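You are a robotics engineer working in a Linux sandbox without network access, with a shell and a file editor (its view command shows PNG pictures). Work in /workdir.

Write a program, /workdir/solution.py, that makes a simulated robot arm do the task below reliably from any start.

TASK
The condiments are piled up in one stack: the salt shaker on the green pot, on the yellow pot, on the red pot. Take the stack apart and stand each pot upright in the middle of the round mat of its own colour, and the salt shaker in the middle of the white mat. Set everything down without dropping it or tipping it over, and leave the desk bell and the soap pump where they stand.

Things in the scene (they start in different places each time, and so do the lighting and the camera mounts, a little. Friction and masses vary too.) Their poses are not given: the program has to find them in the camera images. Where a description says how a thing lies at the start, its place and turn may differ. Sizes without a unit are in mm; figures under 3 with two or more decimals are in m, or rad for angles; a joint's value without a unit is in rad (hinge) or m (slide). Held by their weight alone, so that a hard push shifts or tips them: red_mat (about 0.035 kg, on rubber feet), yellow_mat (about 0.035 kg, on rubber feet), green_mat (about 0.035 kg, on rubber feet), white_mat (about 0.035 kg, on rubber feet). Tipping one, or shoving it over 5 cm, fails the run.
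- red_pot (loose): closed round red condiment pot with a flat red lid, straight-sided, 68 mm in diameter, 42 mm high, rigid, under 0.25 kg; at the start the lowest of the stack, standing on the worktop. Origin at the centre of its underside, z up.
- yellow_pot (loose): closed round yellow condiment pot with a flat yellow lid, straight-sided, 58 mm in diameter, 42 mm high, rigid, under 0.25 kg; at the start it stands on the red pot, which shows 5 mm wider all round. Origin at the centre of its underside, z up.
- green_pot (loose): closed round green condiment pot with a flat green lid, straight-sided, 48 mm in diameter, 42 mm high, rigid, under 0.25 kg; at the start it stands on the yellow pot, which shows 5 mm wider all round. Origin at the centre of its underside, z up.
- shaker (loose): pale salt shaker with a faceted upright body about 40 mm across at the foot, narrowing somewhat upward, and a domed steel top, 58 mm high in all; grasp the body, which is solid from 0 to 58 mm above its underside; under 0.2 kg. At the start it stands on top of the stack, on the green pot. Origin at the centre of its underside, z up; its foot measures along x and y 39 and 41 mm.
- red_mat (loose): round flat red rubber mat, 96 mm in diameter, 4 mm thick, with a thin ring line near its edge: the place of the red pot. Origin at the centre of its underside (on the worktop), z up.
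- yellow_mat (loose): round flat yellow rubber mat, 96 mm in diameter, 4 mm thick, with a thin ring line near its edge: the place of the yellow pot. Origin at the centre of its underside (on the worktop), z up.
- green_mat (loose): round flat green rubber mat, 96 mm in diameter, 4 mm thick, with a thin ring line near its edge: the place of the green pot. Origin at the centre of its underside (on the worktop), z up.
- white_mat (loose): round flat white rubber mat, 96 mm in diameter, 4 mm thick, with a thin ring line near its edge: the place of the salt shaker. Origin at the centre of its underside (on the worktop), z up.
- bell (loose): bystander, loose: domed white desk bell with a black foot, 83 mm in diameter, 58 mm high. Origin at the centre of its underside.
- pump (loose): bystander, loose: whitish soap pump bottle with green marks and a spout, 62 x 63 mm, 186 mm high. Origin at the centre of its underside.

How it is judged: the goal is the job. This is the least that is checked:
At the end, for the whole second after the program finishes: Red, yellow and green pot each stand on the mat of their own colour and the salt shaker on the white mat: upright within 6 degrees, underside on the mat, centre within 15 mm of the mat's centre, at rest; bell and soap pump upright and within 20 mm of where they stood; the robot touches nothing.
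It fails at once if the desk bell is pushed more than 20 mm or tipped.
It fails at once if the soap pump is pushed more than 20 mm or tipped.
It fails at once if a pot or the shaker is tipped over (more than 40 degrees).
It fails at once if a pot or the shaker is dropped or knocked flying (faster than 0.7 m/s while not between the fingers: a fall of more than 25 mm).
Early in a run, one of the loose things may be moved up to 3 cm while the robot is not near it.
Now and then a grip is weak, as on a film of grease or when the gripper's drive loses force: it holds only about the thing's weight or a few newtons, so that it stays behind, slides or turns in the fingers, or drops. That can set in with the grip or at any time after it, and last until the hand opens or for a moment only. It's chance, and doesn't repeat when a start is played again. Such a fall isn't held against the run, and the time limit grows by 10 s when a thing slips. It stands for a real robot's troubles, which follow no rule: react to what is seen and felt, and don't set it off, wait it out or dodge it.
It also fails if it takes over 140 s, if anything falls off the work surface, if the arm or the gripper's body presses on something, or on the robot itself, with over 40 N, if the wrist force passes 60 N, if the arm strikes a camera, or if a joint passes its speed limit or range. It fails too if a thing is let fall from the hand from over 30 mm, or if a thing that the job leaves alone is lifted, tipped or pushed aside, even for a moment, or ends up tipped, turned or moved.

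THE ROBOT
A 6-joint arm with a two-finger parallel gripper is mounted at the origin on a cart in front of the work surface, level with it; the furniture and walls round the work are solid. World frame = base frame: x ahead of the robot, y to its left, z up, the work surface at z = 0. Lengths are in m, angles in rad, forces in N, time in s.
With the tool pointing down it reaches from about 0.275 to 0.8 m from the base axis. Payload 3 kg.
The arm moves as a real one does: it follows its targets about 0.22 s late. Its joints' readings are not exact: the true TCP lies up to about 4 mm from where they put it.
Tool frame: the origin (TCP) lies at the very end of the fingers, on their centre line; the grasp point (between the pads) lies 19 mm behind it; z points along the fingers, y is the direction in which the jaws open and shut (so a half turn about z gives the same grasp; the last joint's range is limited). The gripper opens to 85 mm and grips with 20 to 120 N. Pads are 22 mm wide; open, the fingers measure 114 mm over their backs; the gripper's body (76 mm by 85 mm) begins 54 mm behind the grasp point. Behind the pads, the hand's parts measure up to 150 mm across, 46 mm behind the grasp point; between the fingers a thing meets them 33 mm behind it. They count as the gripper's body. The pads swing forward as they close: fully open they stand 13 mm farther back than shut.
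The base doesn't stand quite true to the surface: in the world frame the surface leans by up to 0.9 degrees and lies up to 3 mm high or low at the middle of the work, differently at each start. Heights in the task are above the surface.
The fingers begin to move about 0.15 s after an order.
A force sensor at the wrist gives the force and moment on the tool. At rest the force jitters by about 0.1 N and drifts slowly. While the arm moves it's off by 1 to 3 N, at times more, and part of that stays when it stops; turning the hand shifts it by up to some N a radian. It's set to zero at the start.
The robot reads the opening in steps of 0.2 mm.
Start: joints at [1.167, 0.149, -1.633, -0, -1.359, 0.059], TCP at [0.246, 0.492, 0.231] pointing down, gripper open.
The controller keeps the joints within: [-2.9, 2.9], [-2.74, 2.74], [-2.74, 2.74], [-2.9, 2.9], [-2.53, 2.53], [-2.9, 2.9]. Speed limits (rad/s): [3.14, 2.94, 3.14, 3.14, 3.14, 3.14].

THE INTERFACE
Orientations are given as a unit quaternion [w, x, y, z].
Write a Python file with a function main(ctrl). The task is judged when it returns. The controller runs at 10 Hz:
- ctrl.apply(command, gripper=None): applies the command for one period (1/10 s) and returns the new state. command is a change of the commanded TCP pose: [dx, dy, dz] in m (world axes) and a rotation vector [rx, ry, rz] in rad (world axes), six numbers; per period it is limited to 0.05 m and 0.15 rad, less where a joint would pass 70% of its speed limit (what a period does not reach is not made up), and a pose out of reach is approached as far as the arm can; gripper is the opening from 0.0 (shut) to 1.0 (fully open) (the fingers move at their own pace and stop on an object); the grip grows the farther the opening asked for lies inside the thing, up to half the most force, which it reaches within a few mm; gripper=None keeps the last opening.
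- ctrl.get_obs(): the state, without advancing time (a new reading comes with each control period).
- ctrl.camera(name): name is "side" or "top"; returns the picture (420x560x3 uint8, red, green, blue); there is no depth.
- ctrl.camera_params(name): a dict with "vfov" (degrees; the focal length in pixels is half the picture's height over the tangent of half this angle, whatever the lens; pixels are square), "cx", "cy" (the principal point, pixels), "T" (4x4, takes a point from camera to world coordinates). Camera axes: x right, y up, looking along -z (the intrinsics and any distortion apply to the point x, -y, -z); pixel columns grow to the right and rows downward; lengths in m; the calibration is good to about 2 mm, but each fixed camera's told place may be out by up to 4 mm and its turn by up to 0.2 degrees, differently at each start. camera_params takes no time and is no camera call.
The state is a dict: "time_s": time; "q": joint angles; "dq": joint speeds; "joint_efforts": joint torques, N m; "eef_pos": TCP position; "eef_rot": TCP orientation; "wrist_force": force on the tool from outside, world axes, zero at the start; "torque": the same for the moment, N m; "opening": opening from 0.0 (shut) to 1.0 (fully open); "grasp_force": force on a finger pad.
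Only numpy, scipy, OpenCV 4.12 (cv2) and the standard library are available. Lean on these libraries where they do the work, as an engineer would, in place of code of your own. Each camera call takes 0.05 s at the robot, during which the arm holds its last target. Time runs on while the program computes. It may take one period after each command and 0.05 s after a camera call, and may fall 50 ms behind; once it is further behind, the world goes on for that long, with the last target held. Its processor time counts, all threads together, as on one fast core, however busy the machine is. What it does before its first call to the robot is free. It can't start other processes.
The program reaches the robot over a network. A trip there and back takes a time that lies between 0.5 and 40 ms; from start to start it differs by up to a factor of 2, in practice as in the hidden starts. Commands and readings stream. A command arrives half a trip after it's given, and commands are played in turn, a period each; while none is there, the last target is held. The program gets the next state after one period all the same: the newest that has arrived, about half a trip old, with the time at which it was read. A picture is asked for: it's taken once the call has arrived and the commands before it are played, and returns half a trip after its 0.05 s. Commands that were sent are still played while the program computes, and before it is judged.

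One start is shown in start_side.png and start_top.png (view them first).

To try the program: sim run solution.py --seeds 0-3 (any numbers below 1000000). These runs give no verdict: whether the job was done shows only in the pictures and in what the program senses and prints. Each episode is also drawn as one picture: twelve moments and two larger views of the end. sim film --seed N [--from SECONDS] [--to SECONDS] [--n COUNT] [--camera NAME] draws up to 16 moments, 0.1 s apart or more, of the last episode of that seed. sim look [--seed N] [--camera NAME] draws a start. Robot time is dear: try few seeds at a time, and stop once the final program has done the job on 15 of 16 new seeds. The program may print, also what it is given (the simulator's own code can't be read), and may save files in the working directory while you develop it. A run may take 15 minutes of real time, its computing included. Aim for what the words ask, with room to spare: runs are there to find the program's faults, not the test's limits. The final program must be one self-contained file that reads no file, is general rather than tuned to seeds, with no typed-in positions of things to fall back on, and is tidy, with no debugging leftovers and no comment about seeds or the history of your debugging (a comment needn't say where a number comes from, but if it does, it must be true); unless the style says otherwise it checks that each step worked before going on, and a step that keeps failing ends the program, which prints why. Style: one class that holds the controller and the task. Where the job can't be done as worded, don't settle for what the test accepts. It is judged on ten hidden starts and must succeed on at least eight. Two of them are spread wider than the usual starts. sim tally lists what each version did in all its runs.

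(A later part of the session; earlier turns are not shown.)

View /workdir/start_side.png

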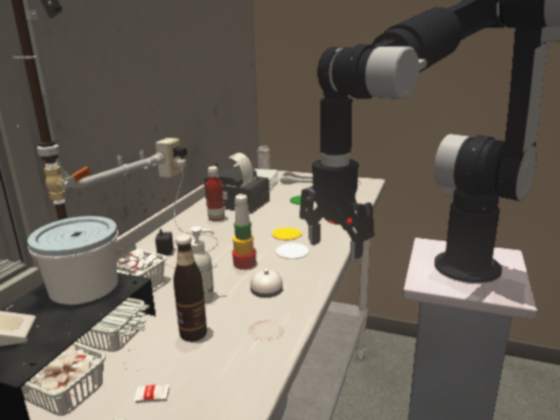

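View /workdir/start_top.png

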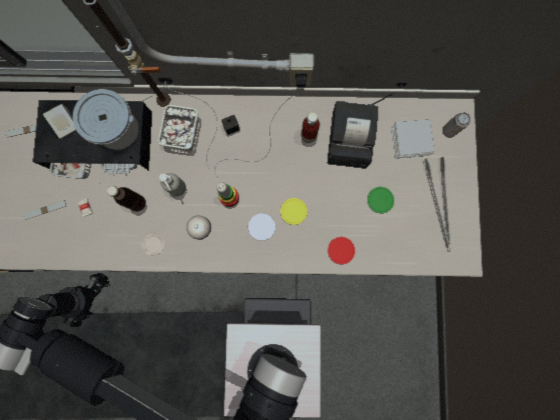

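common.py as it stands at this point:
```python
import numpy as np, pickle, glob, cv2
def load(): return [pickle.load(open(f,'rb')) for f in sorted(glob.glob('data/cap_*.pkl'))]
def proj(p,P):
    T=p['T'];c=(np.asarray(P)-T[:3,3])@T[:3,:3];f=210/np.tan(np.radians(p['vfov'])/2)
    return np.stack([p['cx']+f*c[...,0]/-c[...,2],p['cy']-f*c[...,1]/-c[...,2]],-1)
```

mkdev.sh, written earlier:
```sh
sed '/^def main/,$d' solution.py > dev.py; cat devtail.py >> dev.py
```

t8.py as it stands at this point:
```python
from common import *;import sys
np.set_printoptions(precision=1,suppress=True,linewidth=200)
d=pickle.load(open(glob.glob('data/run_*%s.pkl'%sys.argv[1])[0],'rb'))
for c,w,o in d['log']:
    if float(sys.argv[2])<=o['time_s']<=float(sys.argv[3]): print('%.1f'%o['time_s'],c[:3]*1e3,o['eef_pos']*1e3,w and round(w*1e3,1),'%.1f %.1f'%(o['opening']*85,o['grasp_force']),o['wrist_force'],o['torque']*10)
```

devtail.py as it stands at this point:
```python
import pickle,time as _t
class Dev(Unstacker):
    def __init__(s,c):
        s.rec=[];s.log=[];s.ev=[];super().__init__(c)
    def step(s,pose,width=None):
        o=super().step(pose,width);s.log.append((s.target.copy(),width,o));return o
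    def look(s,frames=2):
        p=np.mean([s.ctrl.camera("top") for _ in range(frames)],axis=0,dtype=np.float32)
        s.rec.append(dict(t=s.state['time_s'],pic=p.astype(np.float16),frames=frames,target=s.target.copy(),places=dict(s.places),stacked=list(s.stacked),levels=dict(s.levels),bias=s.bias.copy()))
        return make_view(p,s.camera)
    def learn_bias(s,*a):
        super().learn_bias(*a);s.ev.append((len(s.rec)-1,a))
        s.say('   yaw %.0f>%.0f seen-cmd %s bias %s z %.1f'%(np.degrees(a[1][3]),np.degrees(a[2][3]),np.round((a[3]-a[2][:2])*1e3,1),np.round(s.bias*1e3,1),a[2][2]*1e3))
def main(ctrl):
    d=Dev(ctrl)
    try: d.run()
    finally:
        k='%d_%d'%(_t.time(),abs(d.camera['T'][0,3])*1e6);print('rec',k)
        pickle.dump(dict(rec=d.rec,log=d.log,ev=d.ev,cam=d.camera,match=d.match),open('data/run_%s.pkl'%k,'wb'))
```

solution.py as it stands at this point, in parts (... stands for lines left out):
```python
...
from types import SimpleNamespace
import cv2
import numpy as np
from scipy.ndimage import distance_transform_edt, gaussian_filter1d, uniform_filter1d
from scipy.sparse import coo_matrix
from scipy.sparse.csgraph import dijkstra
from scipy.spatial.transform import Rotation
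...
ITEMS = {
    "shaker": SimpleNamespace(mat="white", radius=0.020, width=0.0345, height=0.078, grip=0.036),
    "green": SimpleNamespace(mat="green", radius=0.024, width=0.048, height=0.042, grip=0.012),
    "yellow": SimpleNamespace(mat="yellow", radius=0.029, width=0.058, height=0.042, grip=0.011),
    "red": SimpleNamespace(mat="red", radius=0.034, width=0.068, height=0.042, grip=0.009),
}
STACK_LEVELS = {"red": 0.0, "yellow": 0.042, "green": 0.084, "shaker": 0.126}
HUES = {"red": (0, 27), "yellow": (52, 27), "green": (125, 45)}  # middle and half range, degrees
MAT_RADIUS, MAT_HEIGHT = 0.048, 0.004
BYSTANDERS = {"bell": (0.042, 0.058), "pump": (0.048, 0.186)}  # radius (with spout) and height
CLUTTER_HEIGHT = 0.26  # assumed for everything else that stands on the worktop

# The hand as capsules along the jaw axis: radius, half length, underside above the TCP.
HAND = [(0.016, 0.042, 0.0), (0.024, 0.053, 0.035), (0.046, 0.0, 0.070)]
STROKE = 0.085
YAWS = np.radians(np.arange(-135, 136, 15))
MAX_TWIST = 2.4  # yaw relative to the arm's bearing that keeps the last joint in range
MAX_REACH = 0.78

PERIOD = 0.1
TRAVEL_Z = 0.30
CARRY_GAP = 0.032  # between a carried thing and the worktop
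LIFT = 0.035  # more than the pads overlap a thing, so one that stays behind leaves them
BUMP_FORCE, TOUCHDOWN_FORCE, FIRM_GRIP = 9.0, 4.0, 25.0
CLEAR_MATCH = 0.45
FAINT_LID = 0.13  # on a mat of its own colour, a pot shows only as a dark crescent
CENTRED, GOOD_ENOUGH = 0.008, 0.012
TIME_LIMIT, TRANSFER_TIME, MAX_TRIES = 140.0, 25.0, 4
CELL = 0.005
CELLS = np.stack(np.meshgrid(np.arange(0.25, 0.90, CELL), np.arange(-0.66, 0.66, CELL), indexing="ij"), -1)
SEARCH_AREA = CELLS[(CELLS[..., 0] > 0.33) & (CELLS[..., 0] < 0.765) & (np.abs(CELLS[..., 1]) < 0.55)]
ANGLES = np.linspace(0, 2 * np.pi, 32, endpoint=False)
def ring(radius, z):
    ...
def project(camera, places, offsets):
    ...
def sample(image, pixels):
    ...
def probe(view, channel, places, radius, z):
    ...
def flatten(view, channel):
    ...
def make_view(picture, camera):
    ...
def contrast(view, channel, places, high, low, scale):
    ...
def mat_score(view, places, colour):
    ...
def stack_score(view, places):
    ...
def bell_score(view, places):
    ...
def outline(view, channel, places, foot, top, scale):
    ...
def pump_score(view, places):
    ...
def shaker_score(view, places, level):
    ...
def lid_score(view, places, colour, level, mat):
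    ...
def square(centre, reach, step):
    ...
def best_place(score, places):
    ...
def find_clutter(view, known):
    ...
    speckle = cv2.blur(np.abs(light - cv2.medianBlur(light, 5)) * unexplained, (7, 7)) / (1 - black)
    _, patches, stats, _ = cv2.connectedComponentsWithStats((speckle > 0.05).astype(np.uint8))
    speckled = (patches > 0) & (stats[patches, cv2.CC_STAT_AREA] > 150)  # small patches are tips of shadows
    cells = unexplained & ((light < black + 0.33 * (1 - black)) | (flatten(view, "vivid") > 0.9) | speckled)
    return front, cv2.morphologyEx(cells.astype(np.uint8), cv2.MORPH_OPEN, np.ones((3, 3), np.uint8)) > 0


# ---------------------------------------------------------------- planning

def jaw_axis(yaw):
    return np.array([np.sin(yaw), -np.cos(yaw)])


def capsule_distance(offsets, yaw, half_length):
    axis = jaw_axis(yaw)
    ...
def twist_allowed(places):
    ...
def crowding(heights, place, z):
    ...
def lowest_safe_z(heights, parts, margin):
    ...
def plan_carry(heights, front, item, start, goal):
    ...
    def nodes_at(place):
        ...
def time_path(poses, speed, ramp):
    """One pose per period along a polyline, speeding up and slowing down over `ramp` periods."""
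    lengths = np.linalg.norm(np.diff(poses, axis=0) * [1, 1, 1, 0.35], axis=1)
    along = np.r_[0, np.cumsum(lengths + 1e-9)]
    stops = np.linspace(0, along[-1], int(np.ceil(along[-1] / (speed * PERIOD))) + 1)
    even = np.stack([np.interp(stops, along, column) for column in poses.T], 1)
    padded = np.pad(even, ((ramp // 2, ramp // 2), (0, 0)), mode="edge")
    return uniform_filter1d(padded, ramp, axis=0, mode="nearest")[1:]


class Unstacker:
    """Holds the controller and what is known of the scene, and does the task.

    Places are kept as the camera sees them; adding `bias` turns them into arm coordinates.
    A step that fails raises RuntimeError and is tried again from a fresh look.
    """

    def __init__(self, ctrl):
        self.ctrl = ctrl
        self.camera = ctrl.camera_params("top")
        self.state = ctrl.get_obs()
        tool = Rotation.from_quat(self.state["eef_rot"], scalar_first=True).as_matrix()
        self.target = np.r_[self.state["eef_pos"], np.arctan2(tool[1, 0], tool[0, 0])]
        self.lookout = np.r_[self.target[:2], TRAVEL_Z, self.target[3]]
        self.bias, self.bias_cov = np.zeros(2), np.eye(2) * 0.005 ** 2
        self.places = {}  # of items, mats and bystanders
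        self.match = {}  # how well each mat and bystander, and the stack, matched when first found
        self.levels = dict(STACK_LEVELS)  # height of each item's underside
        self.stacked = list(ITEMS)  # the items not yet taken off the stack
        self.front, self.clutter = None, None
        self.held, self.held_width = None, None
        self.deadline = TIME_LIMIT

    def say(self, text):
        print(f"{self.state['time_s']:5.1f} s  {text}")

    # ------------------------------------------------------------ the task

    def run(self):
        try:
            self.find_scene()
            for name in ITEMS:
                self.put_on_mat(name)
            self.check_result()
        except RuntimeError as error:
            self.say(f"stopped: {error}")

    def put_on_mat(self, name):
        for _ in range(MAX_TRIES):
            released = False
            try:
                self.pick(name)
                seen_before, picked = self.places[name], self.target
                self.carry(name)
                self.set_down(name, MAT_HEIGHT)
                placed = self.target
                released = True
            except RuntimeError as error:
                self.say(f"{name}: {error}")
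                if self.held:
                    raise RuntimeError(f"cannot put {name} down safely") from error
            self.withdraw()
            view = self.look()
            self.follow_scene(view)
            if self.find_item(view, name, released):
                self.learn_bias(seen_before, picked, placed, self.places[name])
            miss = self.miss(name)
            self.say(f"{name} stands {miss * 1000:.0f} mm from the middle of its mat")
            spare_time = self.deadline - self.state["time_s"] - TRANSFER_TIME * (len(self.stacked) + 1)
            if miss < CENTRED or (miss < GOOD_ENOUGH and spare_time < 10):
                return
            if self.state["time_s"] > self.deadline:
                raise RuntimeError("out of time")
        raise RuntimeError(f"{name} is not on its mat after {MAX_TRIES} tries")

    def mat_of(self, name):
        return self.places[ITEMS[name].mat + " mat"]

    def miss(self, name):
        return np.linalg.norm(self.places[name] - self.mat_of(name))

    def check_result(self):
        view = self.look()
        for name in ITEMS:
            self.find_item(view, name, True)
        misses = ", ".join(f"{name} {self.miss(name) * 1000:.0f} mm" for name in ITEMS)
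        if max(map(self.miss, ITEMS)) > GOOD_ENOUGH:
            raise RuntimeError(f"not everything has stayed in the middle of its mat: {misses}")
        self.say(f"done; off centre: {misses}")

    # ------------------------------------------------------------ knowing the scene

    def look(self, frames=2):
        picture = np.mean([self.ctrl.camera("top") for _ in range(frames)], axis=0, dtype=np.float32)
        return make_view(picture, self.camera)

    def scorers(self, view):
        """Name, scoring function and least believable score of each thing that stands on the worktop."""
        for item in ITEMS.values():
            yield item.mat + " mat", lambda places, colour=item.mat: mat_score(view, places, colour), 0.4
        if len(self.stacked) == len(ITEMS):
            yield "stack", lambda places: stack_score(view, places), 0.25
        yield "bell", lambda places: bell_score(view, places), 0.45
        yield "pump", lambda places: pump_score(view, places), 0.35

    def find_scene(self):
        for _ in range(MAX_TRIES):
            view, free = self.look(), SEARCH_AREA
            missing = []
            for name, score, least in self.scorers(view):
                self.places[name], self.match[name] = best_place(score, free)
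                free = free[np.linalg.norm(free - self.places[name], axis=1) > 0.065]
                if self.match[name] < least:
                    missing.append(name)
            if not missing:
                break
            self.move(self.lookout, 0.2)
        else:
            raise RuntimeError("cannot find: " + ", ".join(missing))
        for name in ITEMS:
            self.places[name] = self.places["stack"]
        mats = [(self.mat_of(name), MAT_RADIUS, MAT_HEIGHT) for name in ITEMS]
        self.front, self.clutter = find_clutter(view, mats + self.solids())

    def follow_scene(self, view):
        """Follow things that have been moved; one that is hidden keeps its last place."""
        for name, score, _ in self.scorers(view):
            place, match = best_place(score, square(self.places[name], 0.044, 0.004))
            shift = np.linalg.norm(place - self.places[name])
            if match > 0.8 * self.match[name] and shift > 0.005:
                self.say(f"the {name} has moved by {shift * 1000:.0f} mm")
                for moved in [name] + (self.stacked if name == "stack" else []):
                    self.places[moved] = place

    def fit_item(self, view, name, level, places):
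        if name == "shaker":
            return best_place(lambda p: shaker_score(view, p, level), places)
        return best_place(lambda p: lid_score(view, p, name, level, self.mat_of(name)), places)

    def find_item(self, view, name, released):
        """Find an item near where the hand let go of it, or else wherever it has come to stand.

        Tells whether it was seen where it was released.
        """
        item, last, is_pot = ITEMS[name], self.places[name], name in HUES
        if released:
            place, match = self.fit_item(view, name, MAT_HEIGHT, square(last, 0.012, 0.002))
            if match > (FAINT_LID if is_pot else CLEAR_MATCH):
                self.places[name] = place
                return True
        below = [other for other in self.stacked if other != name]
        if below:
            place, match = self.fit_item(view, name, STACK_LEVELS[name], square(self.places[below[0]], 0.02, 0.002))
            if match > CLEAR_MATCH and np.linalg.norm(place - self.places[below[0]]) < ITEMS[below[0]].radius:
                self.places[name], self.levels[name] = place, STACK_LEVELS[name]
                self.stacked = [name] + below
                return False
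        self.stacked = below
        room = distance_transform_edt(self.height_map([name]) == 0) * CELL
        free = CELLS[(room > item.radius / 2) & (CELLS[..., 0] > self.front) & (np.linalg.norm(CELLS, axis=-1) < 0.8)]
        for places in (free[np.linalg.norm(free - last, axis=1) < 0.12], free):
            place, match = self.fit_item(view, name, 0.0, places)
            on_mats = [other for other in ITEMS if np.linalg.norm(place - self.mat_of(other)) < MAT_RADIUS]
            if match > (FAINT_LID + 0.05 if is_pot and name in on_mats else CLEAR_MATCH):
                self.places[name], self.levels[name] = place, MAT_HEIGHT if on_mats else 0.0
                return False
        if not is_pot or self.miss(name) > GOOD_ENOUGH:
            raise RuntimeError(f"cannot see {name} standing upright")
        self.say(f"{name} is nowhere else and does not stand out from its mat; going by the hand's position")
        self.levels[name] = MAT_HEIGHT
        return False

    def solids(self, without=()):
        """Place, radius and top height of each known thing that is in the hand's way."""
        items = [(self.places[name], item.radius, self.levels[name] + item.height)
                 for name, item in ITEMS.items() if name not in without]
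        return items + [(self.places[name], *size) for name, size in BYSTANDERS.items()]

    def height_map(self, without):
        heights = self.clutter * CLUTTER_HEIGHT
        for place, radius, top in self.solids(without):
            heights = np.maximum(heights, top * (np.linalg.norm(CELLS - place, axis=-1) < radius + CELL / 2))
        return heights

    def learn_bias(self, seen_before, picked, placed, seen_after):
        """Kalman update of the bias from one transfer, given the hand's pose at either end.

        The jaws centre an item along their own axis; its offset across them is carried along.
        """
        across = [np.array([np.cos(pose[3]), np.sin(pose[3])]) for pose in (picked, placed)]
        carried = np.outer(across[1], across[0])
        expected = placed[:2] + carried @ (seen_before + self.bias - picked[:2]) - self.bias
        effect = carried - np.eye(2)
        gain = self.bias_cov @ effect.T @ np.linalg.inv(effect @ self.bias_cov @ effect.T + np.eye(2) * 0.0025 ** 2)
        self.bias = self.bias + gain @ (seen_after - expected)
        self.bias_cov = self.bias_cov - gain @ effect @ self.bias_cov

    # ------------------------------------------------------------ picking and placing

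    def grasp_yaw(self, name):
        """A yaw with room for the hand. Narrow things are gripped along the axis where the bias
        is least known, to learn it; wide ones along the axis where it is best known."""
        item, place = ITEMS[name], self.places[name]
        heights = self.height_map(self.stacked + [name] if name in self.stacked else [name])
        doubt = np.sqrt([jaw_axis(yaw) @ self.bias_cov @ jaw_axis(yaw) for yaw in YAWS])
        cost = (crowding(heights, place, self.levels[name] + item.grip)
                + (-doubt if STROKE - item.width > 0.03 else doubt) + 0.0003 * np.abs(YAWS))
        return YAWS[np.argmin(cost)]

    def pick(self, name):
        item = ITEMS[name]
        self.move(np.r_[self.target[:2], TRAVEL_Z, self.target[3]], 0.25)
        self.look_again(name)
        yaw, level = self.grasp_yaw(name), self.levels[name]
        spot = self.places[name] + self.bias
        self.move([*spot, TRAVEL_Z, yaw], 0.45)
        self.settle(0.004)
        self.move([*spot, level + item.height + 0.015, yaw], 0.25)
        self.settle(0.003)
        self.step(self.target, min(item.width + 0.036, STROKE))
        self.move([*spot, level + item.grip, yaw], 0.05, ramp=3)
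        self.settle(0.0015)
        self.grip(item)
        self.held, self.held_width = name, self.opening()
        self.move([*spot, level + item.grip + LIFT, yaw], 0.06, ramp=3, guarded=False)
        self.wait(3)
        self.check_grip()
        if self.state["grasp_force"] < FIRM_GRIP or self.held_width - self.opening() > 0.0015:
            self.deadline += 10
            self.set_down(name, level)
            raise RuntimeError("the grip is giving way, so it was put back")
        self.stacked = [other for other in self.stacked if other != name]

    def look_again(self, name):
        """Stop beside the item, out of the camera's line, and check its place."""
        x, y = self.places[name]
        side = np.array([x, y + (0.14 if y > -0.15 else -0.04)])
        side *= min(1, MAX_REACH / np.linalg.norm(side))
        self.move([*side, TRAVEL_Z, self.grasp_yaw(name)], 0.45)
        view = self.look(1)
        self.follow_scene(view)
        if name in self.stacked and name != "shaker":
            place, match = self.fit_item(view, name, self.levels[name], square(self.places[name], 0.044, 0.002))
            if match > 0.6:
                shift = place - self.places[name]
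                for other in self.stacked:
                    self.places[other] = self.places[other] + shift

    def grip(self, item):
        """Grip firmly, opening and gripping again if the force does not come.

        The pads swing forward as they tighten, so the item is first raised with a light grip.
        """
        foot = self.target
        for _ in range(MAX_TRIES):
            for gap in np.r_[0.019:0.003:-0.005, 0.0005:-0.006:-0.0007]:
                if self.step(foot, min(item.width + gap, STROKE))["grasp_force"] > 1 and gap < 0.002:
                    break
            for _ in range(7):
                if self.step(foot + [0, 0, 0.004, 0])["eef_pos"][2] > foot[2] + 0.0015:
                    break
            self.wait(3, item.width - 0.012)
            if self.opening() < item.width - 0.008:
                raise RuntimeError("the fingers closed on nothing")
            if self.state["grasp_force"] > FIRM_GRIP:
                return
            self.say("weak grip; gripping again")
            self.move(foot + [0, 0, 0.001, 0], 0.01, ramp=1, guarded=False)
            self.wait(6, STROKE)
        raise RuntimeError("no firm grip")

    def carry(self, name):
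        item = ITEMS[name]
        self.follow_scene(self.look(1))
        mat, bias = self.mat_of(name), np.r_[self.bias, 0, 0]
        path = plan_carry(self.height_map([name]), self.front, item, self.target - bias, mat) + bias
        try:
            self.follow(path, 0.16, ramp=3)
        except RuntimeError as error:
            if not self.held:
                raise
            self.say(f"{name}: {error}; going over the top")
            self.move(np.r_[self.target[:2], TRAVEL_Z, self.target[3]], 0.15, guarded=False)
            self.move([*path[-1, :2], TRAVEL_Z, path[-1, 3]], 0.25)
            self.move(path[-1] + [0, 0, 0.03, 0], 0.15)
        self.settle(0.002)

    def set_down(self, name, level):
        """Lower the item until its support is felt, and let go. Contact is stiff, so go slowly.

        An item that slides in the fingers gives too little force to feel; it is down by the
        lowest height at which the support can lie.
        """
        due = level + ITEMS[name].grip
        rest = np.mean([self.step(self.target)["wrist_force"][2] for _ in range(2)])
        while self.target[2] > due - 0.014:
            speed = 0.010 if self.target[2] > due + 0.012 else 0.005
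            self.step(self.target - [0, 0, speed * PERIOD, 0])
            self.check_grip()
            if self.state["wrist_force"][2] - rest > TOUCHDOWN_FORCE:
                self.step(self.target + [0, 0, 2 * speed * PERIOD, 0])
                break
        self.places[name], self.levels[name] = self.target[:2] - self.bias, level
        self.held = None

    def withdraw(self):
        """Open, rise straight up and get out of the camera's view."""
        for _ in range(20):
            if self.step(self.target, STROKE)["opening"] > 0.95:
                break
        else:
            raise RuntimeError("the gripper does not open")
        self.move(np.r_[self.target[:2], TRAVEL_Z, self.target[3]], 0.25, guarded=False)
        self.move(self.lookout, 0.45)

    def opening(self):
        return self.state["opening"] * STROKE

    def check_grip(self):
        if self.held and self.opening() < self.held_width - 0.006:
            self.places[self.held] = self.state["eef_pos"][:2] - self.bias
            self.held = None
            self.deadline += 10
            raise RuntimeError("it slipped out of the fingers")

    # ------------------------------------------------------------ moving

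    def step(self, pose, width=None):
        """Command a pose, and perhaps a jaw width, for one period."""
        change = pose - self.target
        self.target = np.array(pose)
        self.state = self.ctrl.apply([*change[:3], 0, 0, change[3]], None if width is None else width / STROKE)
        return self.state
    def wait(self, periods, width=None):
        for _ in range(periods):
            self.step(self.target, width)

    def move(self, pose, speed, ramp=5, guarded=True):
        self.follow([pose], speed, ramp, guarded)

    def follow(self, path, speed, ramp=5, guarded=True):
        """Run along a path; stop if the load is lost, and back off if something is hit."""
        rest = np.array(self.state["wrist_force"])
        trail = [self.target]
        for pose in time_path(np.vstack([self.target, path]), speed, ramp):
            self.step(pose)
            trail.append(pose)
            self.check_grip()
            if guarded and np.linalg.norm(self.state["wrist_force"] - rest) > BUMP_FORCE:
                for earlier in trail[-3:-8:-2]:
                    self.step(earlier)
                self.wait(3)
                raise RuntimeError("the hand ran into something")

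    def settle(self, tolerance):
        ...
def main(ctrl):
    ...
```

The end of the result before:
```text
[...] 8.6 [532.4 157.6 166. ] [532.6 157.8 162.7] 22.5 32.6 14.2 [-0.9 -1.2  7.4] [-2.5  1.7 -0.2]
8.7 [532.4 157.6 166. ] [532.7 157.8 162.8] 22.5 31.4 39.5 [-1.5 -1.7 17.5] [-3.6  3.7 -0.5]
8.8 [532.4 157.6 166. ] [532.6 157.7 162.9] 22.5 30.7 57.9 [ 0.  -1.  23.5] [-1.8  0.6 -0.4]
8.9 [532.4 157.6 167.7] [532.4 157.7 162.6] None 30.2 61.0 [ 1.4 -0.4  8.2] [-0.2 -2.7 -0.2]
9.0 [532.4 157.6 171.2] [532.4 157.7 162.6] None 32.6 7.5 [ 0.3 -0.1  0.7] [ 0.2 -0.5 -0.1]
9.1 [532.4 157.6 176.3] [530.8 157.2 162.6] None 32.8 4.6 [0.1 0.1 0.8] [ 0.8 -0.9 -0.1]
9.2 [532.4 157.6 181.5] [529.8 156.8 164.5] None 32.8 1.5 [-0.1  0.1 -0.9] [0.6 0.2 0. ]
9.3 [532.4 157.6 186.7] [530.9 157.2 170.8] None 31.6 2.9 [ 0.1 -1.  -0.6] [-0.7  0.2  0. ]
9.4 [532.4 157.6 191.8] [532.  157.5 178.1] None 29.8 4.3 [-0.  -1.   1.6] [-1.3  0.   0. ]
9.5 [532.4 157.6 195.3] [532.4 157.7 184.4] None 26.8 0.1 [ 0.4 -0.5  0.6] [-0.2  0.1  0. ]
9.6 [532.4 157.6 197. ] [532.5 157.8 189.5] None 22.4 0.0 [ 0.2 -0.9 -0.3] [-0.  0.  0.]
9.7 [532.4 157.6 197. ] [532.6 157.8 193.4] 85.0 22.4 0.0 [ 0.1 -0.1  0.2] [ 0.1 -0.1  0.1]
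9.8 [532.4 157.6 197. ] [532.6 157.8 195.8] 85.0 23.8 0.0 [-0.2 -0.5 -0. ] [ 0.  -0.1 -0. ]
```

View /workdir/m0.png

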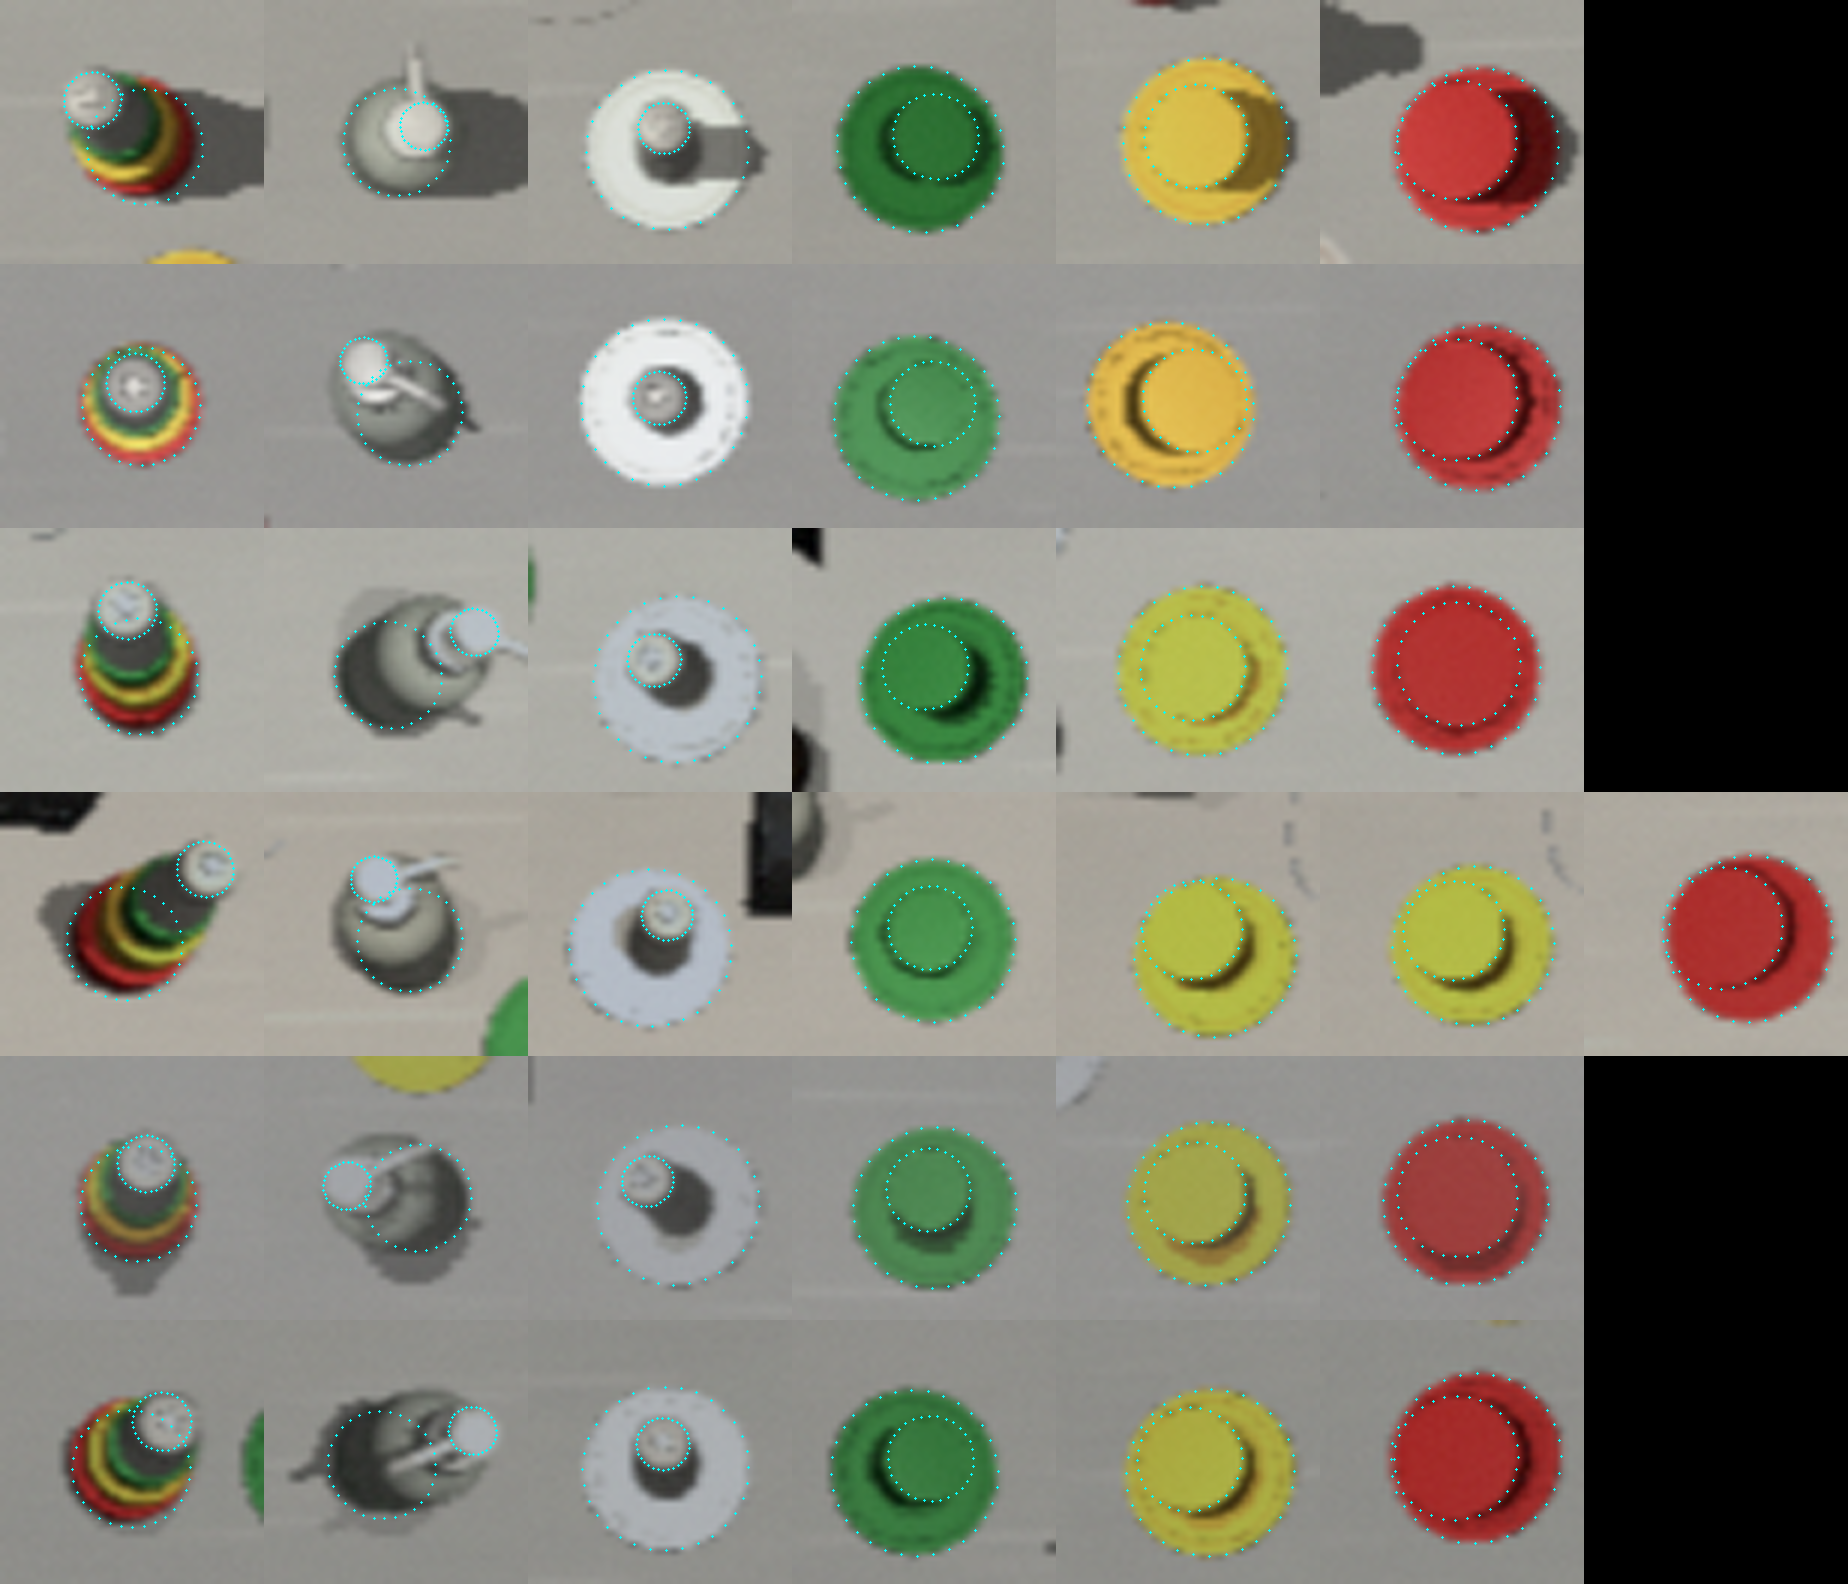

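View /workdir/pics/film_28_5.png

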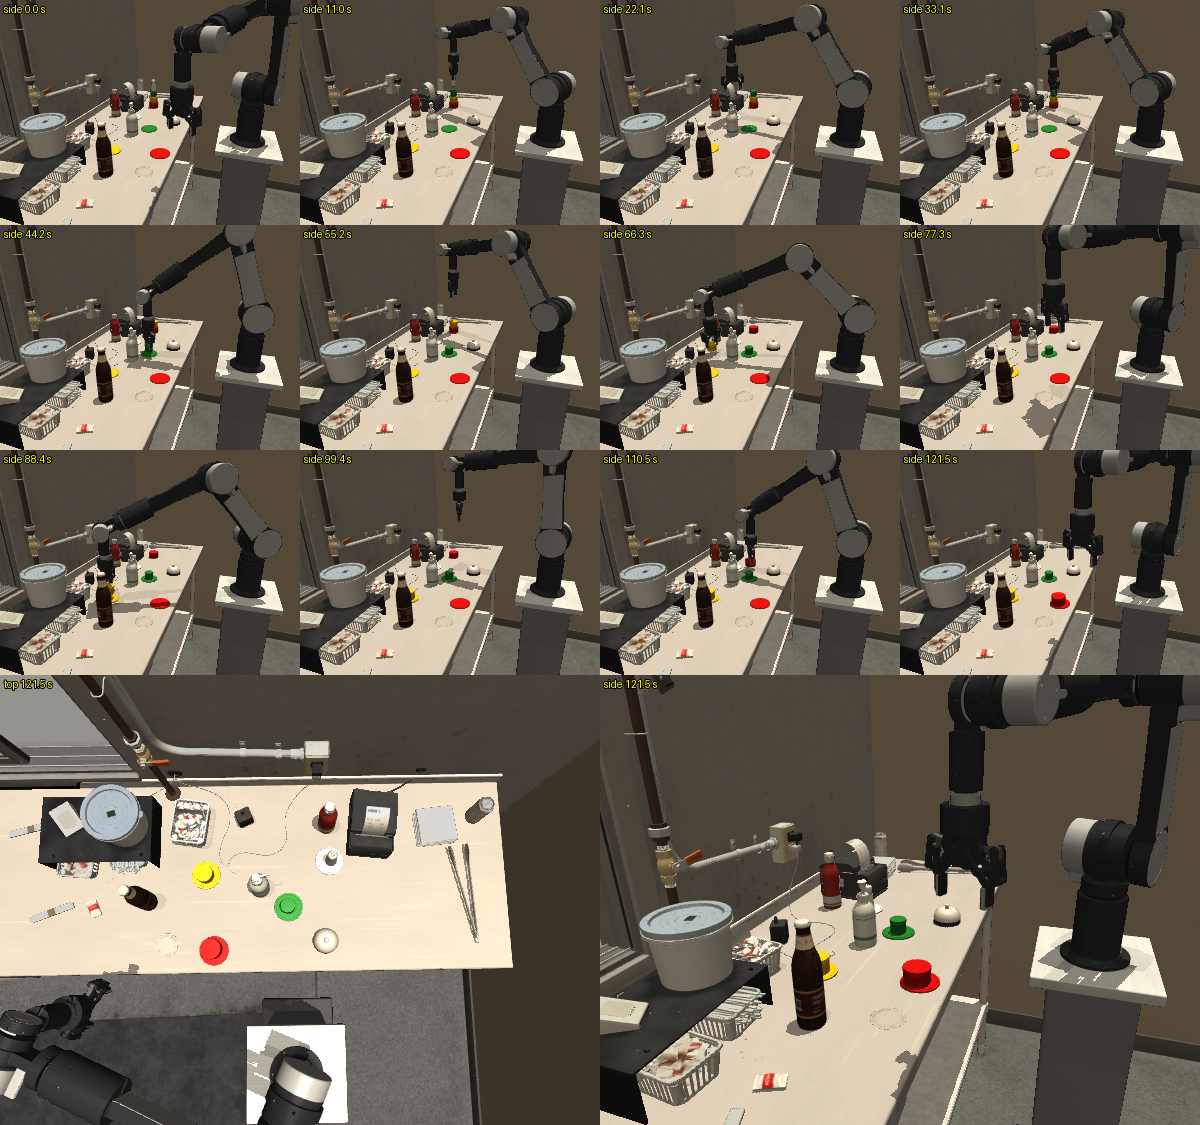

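```bash
cd /workdir; cat > t12.py <<'E'
from common import *
E=[pickle.load(open(f,'rb'))['ev'] for f in sorted(glob.glob('data/run_*'))]
B=lambda p:np.kron([1,p[0]-.5,p[1]],np.eye(2))
for sA in(0,.003,.005,.008,.012):
  for R in(.0015,.002,.0025):
    ll=0;r=[]
    for ev in E:
        w=np.zeros(6);P=np.diag(np.repeat([.004,sA,sA],2)**2)
        for k,(i,(p0,a,b,p1)) in enumerate(ev):
            c=np.outer([np.cos(b[3]),np.sin(b[3])],[np.cos(a[3]),np.sin(a[3])]);H=c@B(p0)-B(p1)
            z=p1-b[:2]-c@(p0-a[:2])-H@w;S=H@P@H.T+np.eye(2)*R**2;ll+=z@np.linalg.solve(S,z)+np.log(np.linalg.det(S))
            K=P@H.T@np.linalg.inv(S);w=w+K@z;P=P-K@H@P
            if k>1:r.append(np.linalg.norm(z))
    print(sA,R,'%.1f'%ll,np.round([np.mean(r)*1e3,np.max(r)*1e3],1))
E
python3 t12.py
```

```text
0 0.0015 -520.6 [3.  8.5]
0 0.002 -538.2 [3.  8.4]
0 0.0025 -539.2 [2.9 8.4]
0.003 0.0015 -559.1 [2.5 7.1]
0.003 0.002 -554.6 [2.5 7.3]
0.003 0.0025 -546.9 [2.6 7.4]
0.005 0.0015 -562.0 [2.3 6.1]
0.005 0.002 -555.8 [2.3 6.4]
0.005 0.0025 -547.3 [2.4 6.6]
0.008 0.0015 -558.2 [2.3 5.5]
0.008 0.002 -551.6 [2.2 5.4]
0.008 0.0025 -543.3 [2.2 5.6]
0.012 0.0015 -550.4 [2.4 5.8]
0.012 0.002 -544.1 [2.2 5.2]
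0.012 0.0025 -536.3 [2.2 4.9]
```

```bash
cd /workdir; python3 - <<'E'
exec(open('ed.py').read())
rep('''# ---------------------------------------------------------------- planning
''','''def bias_terms(place):
    """Maps the six coefficients of the camera-to-arm bias, linear over the worktop, to its value."""
    return np.kron([1, place[0] - 0.5, place[1]], np.eye(2))


# ---------------------------------------------------------------- planning
''')
rep("Places are kept as the camera sees them; adding `bias` turns them into arm coordinates.","Places are kept as the camera sees them; `to_arm` turns them into arm coordinates.")
rep("np.zeros(2), np.eye(2) * 0.005 ** 2","np.zeros(6), np.diag(np.repeat([0.004, 0.006, 0.006], 2) ** 2)")
rep("self.front, self.clutter = None, None","self.view, self.front, self.clutter = None, None, None")
cut("    def put_on_mat","    def mat_of",'''    def put_on_mat(self, name):
        if name in HUES:
            self.find_lid(name)
        for _ in range(MAX_TRIES):
            transfer = self.try_transfer(name)
            self.withdraw()
            self.look()
            self.follow_scene()
            if self.find_item(name, released=transfer is not None):
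                self.learn_bias(*transfer, self.places[name])
            miss = self.miss(name)
            self.say(f"{name} stands {miss * 1000:.0f} mm from the middle of its mat")
            spare_time = self.deadline - self.state["time_s"] - TRANSFER_TIME * (len(self.stacked) + 1)
            if miss < CENTRED or (miss < GOOD_ENOUGH and spare_time < 10):
                return
            if self.state["time_s"] > self.deadline:
                raise RuntimeError("out of time")
        raise RuntimeError(f"{name} is not on its mat after {MAX_TRIES} tries")

    def try_transfer(self, name):
        """Gives where the item was seen and the hand's pose at either end, or None if it went wrong."""
        try:
            self.pick(name)
            seen, picked = self.places[name], self.target
            self.carry(name)
            self.set_down(name, MAT_HEIGHT)
            return seen, picked, self.target
        except RuntimeError as error:
            if self.held:
                raise RuntimeError(f"{error}, and {name} cannot be put down safely") from error
            self.say(f"{name}: {error}")
            return None

''')
rep('''        view = self.look()
        for name in ITEMS:
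            self.find_item(view, name, True)
''','''        self.look()
        for name in ITEMS:
            self.find_item(name, released=True)
''')
rep("        return make_view(picture, self.camera)","        self.view = make_view(picture, self.camera)")
rep('''    def scorers(self, view):
        """Name, scoring function and least believable score of each thing that stands on the worktop."""
''','''    def scorers(self):
        """Name, scoring function and least believable score of each thing that stands on the worktop."""
        view = self.view
''')
rep('''            view, free = self.look(), SEARCH_AREA
            missing = []
            for name, score, least in self.scorers(view):''','''            self.look()
            free, missing = SEARCH_AREA, []
            for name, score, least in self.scorers():''')
rep("find_clutter(view, mats","find_clutter(self.view, mats")
cut("    def follow_scene","    def find_item",'''    def follow_scene(self):
        """Follow things that have been moved; one that is hidden keeps its last place."""
        for name, score, least in self.scorers():
            place, match = best_place(score, square(self.places[name], 0.044, 0.004))
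            shift = np.linalg.norm(place - self.places[name])
            if shift > 0.006 and match > max(least, 0.7 * self.match[name]):
                self.say(f"the {name} has moved by {shift * 1000:.0f} mm")
            elif match < 0.95 * self.match[name]:
                continue
            for moved in [name] + (self.stacked if name == "stack" else []):
                self.places[moved] = place

    def fit_item(self, name, level, places):
        if name == "shaker":
            return best_place(lambda p: shaker_score(self.view, p, level), places)
        return best_place(lambda p: lid_score(self.view, p, name, level, self.mat_of(name)), places)

    def find_lid(self, name):
        """Find the pot that has just become the top of the stack, and with it the rest."""
        for _ in range(MAX_TRIES):
            place, match = self.fit_item(name, self.levels[name], square(self.places[name], 0.044, 0.002))
            if match > CLEAR_MATCH:
                self.places.update(dict.fromkeys(self.stacked, place))
                return
            self.look()
        raise RuntimeError(f"cannot see the lid of {name} on top of the stack")

''')
s=s.replace("self.fit_item(view, ","self.fit_item(").replace("def find_item(self, view, name","def find_item(self, name")
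cut("    def learn_bias","    # ------------------------------------------------------------ picking",'''    def to_arm(self, place):
        return place + bias_terms(place) @ self.bias

    def to_camera(self, spot):
        return spot - bias_terms(spot) @ self.bias

    def learn_bias(self, seen_before, picked, placed, seen_after):
        """Kalman update of the bias from one transfer, given the hand's pose at either end.

        The jaws centre an item along their own axis; its offset across them is carried along.
        """
        across = [np.array([np.cos(pose[3]), np.sin(pose[3])]) for pose in (picked, placed)]
        carried = np.outer(across[1], across[0])
        surprise = self.to_arm(seen_after) - placed[:2] - carried @ (self.to_arm(seen_before) - picked[:2])
        effect = carried @ bias_terms(seen_before) - bias_terms(seen_after)
        gain = self.bias_cov @ effect.T @ np.linalg.inv(effect @ self.bias_cov @ effect.T + np.eye(2) * 0.002 ** 2)
        self.bias = self.bias + gain @ surprise
        self.bias_cov = self.bias_cov - gain @ effect @ self.bias_cov

''')
rep('''        doubt = np.sqrt([jaw_axis(yaw) @ self.bias_cov @ jaw_axis(yaw) for yaw in YAWS])''','''        spread = bias_terms(place) @ self.bias_cov @ bias_terms(place).T
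        doubt = np.sqrt([jaw_axis(yaw) @ spread @ jaw_axis(yaw) for yaw in YAWS])''')
cut("    def pick(","    def withdraw",'''    def pick(self, name):
        item, level = ITEMS[name], self.levels[name]
        self.rise(0.25)
        if len(self.stacked) == len(ITEMS):
            self.look_again(name)
        spot, yaw = self.to_arm(self.places[name]), self.grasp_yaw(name)
        self.move([*spot, TRAVEL_Z, yaw], 0.45)
        self.settle(0.004)
        self.move([*spot, level + item.height + 0.012, yaw], 0.25)
        self.settle(0.003)
        self.step(self.target, min(item.width + 0.036, STROKE))
        if STROKE - item.width < 0.02:
            self.feel_past_lid(level + item.height)
        self.move_to_z(level + item.grip, 0.05, ramp=3)
        self.settle(0.0015)
        self.grip(item)
        self.held, self.held_width = name, self.opening()
        self.move_to_z(level + item.grip + LIFT, 0.06, ramp=3, guarded=False)
        self.wait(3)
        self.check_grip()
        if self.state["grasp_force"] < FIRM_GRIP or self.held_width - self.opening() > 0.0015:
            self.set_down(name, level)
            raise RuntimeError("the grip is giving way, so it was put back")
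        self.stacked = [other for other in self.stacked if other != name]

    def look_again(self, name):
        """Stop beside the item, out of the camera's line, and check that it has not been moved."""
        x, y = self.places[name]
        side = np.array([x, y + (0.14 if y > -0.15 else -0.04)])
        side *= min(1, MAX_REACH / np.linalg.norm(side))
        self.move([*side, TRAVEL_Z, self.grasp_yaw(name)], 0.45)
        self.look(1)
        self.follow_scene()

    def feel_past_lid(self, lid_z):
        """Ease the fingertips past the lid of a wide pot, shifting towards a finger that lands on it."""
        flush = lid_z - OPEN_SETBACK
        axis = np.r_[jaw_axis(self.target[3]), 0]
        for _ in range(MAX_TRIES):
            self.move_to_z(flush + 0.011, 0.04, ramp=3, guarded=False)
            self.wait(2)
            before = self.state
            if not self.lower(flush - 0.009, lambda z: 0.008):
                return
            force, torque = (self.state[key] - before[key] for key in ("wrist_force", "torque"))
            torque_at_tips = torque + np.cross([0, 0, SENSOR_HEIGHT], force)
            side = np.sign(torque_at_tips @ np.cross(axis, [0, 0, 1]))
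            self.say("a finger landed on the lid; shifting over")
            self.move_to_z(flush + 0.015, 0.04, ramp=3, guarded=False)
            self.wait(3)
            self.move(self.target + np.r_[0.007 * side * axis, 0], 0.04, ramp=3, guarded=False)
        raise RuntimeError("the fingers do not get past the lid")

    def grip(self, item):
        """Grip firmly and just off the support, opening and gripping again if the force does not come.

        The pads swing forward as they tighten, so they only tighten once the item is rising.
        """
        foot = self.target
        for _ in range(MAX_TRIES):
            for gap in np.r_[0.019:0.003:-0.005, 0.0005:-0.006:-0.0005]:
                if self.step(foot, min(item.width + gap, STROKE))["grasp_force"] > 1.5 and gap < 0:
                    break
            for _ in range(6):
                if self.step(self.target + [0, 0, 0.003, 0])["eef_pos"][2] > foot[2] + 0.001:
                    break
            self.wait(3, item.width - 0.012)
            if self.opening() < item.width - 0.008:
                raise RuntimeError("the fingers closed on nothing")
            if self.state["grasp_force"] > FIRM_GRIP:
                return
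            self.say("weak grip; gripping again")
            self.lower(foot[2], lambda z: 0.010)
            self.wait(6, STROKE)
            self.move(foot, 0.03, ramp=1, guarded=False)
            self.settle(0.0015)
        raise RuntimeError("no firm grip")

    def carry(self, name):
        self.look(1)
        self.follow_scene()
        start = np.r_[self.to_camera(self.target[:2]), self.target[2:]]
        path = plan_carry(self.height_map([name]), self.front, ITEMS[name], start, self.mat_of(name))
        path[:, :2] = [self.to_arm(place) for place in path[:, :2]]
        try:
            self.follow(path, 0.16, ramp=3)
        except RuntimeError as error:
            if not self.held:
                raise
            self.say(f"{name}: {error}; going over the top")
            self.rise(0.15)
            self.move([*path[-1, :2], TRAVEL_Z, path[-1, 3]], 0.25)
            self.move_to_z(path[-1, 2] + 0.03, 0.15)
        self.settle(0.002)

    def set_down(self, name, level):
        """Lower the item until its support is felt.

        An item that slides in the fingers gives too little force to feel; it is down by the
        lowest height at which the support can lie.
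        """
        due = level + ITEMS[name].grip
        self.lower(due - 0.014, lambda z: 0.010 if z > due + 0.012 else 0.005)
        self.places[name], self.levels[name] = self.to_camera(self.target[:2]), level
        self.held = None

    def lower(self, lowest, speed_at):
        """Creep down, as contact is stiff, and tell whether something was felt."""
        rest = np.mean([self.step(self.target)["wrist_force"][2] for _ in range(2)])
        while self.target[2] > lowest:
            stride = np.array([0, 0, speed_at(self.target[2]) * PERIOD, 0])
            self.step(self.target - stride)
            self.check_grip()
            if self.state["wrist_force"][2] - rest > TOUCHDOWN_FORCE:
                self.step(self.target + 2 * stride)
                return True
        return False

''')
rep('''        self.move(np.r_[self.target[:2], TRAVEL_Z, self.target[3]], 0.25, guarded=False)
''','''        self.rise(0.25)
''')
rep('''self.state["eef_pos"][:2] - self.bias''','''self.to_camera(self.state["eef_pos"][:2])''')
rep('''    def follow(self, path''','''    def move_to_z(self, z, speed, ramp=5, guarded=True):
        self.move([*self.target[:2], z, self.target[3]], speed, ramp, guarded)

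    def rise(self, speed):
        if self.target[2] < TRAVEL_Z - 0.001:
            self.move_to_z(TRAVEL_Z, speed, guarded=False)

    def follow(self, path''')
rep("STROKE = 0.085\n","STROKE = 0.085\nOPEN_SETBACK = 0.013  # of the fingertips behind the TCP when fully open\nSENSOR_HEIGHT = 0.18  # of the wrist sensor over the open fingertips\n")
save()
E
cat > devtail.py <<'E'
import pickle,time as _t
class Dev(Unstacker):
    def __init__(s,c):
        s.rec=[];s.log=[];s.ev=[];super().__init__(c)
    def step(s,pose,width=None):
        o=super().step(pose,width);s.log.append((s.target.copy(),width,o));return o
    def look(s,frames=2):
        p=np.mean([s.ctrl.camera("top") for _ in range(frames)],axis=0,dtype=np.float32)
        s.rec.append(dict(t=s.state['time_s'],pic=p.astype(np.float16),frames=frames,target=s.target.copy(),places=dict(s.places),stacked=list(s.stacked),levels=dict(s.levels),bias=s.bias.copy()))
        s.view=make_view(p,s.camera)
    def learn_bias(s,*a):
        super().learn_bias(*a);s.ev.append((len(s.rec)-1,a))
#INJECT
def main(ctrl):
    d=Dev(ctrl)
    try: d.run()
    finally:
        k='%d_%d'%(_t.time(),abs(d.camera['T'][0,3])*1e6);print('rec',k)
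        pickle.dump(dict(rec=d.rec,log=d.log,ev=d.ev,cam=d.camera,match=d.match),open('data/run_%s.pkl'%k,'wb'))
E
sh mkdev.sh; mv data/run_* old/
# fault injection: (a) an item is left on the worktop part-way, (b) the red pot's place is wrong by 11 mm
python3 - <<'E'
s=open('/workdir/dev.py').read()
open('/workdir/inj.py','w').write(s.replace('#INJECT','''    done=()
    def follow(s,path,speed,ramp=5,guarded=True):
        victim='shaker' if s.places['pump'][1]>0 else 'green'
        if s.held==victim and len(path)>5 and 'drop' not in s.done:
            s.done+=('drop',);low=np.where(path[:,2]<path[-1,2]+1e-4)[0];k=low[len(low)//4]
            super().follow(path[:k+1],speed,ramp);s.settle(.002);n=s.held;lv=s.levels[n];s.set_down(n,0.);s.levels[n]=lv
            print('left at',s.places[n]);s.places[n]=s.places[n]+[.02,.03];raise RuntimeError('injected loss')
        super().follow(path,speed,ramp,guarded)
    def find_lid(s,name):
        super().find_lid(name)
        if name=='red': s.places[name]=s.places[name]+.0115*jaw_axis(s.grasp_yaw(name))*np.sign(s.places['pump'][1])
'''))
E
sim run inj.py --seeds 0-1
```

```text
seed 0: ran (115.41 s, 1.27 s of it while the program computed)
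  peaks (forces smoothed over 0.04 s; joint_speed as a share of its limit): {'wrist_N': 17.93, 'joint_speed': 0.29}
  printed:
     21.6 s  the yellow mat has moved by 17 mm
     21.6 s  shaker stands 3 mm from the middle of its mat
    left at [0.56000127 0.14999985]
     37.7 s  green: injected loss
     42.6 s  green stands 159 mm from the middle of its mat
     62.8 s  green stands 6 mm from the middle of its mat
     83.3 s  yellow stands 5 mm from the middle of its mat
     89.9 s  a finger landed on the lid; shifting over
    113.8 s  red stands 3 mm from the middle of its mat
    113.8 s  done; off centre: shaker 3 mm, green 6 mm, yellow 5 mm, red 3 mm
    rec 1799223772_372675
seed 1: ran (107.27 s, 1.29 s of it while the program computed)
  peaks (forces smoothed over 0.04 s; joint_speed as a share of its limit): {'wrist_N': 21.16, 'joint_speed': 0.29}
  printed:
      9.4 s  the red mat has moved by 21 mm
    left at [ 0.42000134 -0.01      ]
     16.3 s  shaker: injected loss
     20.3 s  shaker stands 108 mm from the middle of its mat
     38.7 s  shaker stands 4 mm from the middle of its mat
     60.7 s  green stands 4 mm from the middle of its mat
     81.9 s  yellow stands 2 mm from the middle of its mat
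    105.7 s  red stands 10 mm from the middle of its mat
    105.7 s  done; off centre: shaker 4 mm, green 3 mm, yellow 2 mm, red 10 mm
    rec 1799223769_391937
seed 0 drawn, picture: /workdir/pics/film_30_0.png
seed 1 drawn, picture: /workdir/pics/film_30_1.png
2 run
```

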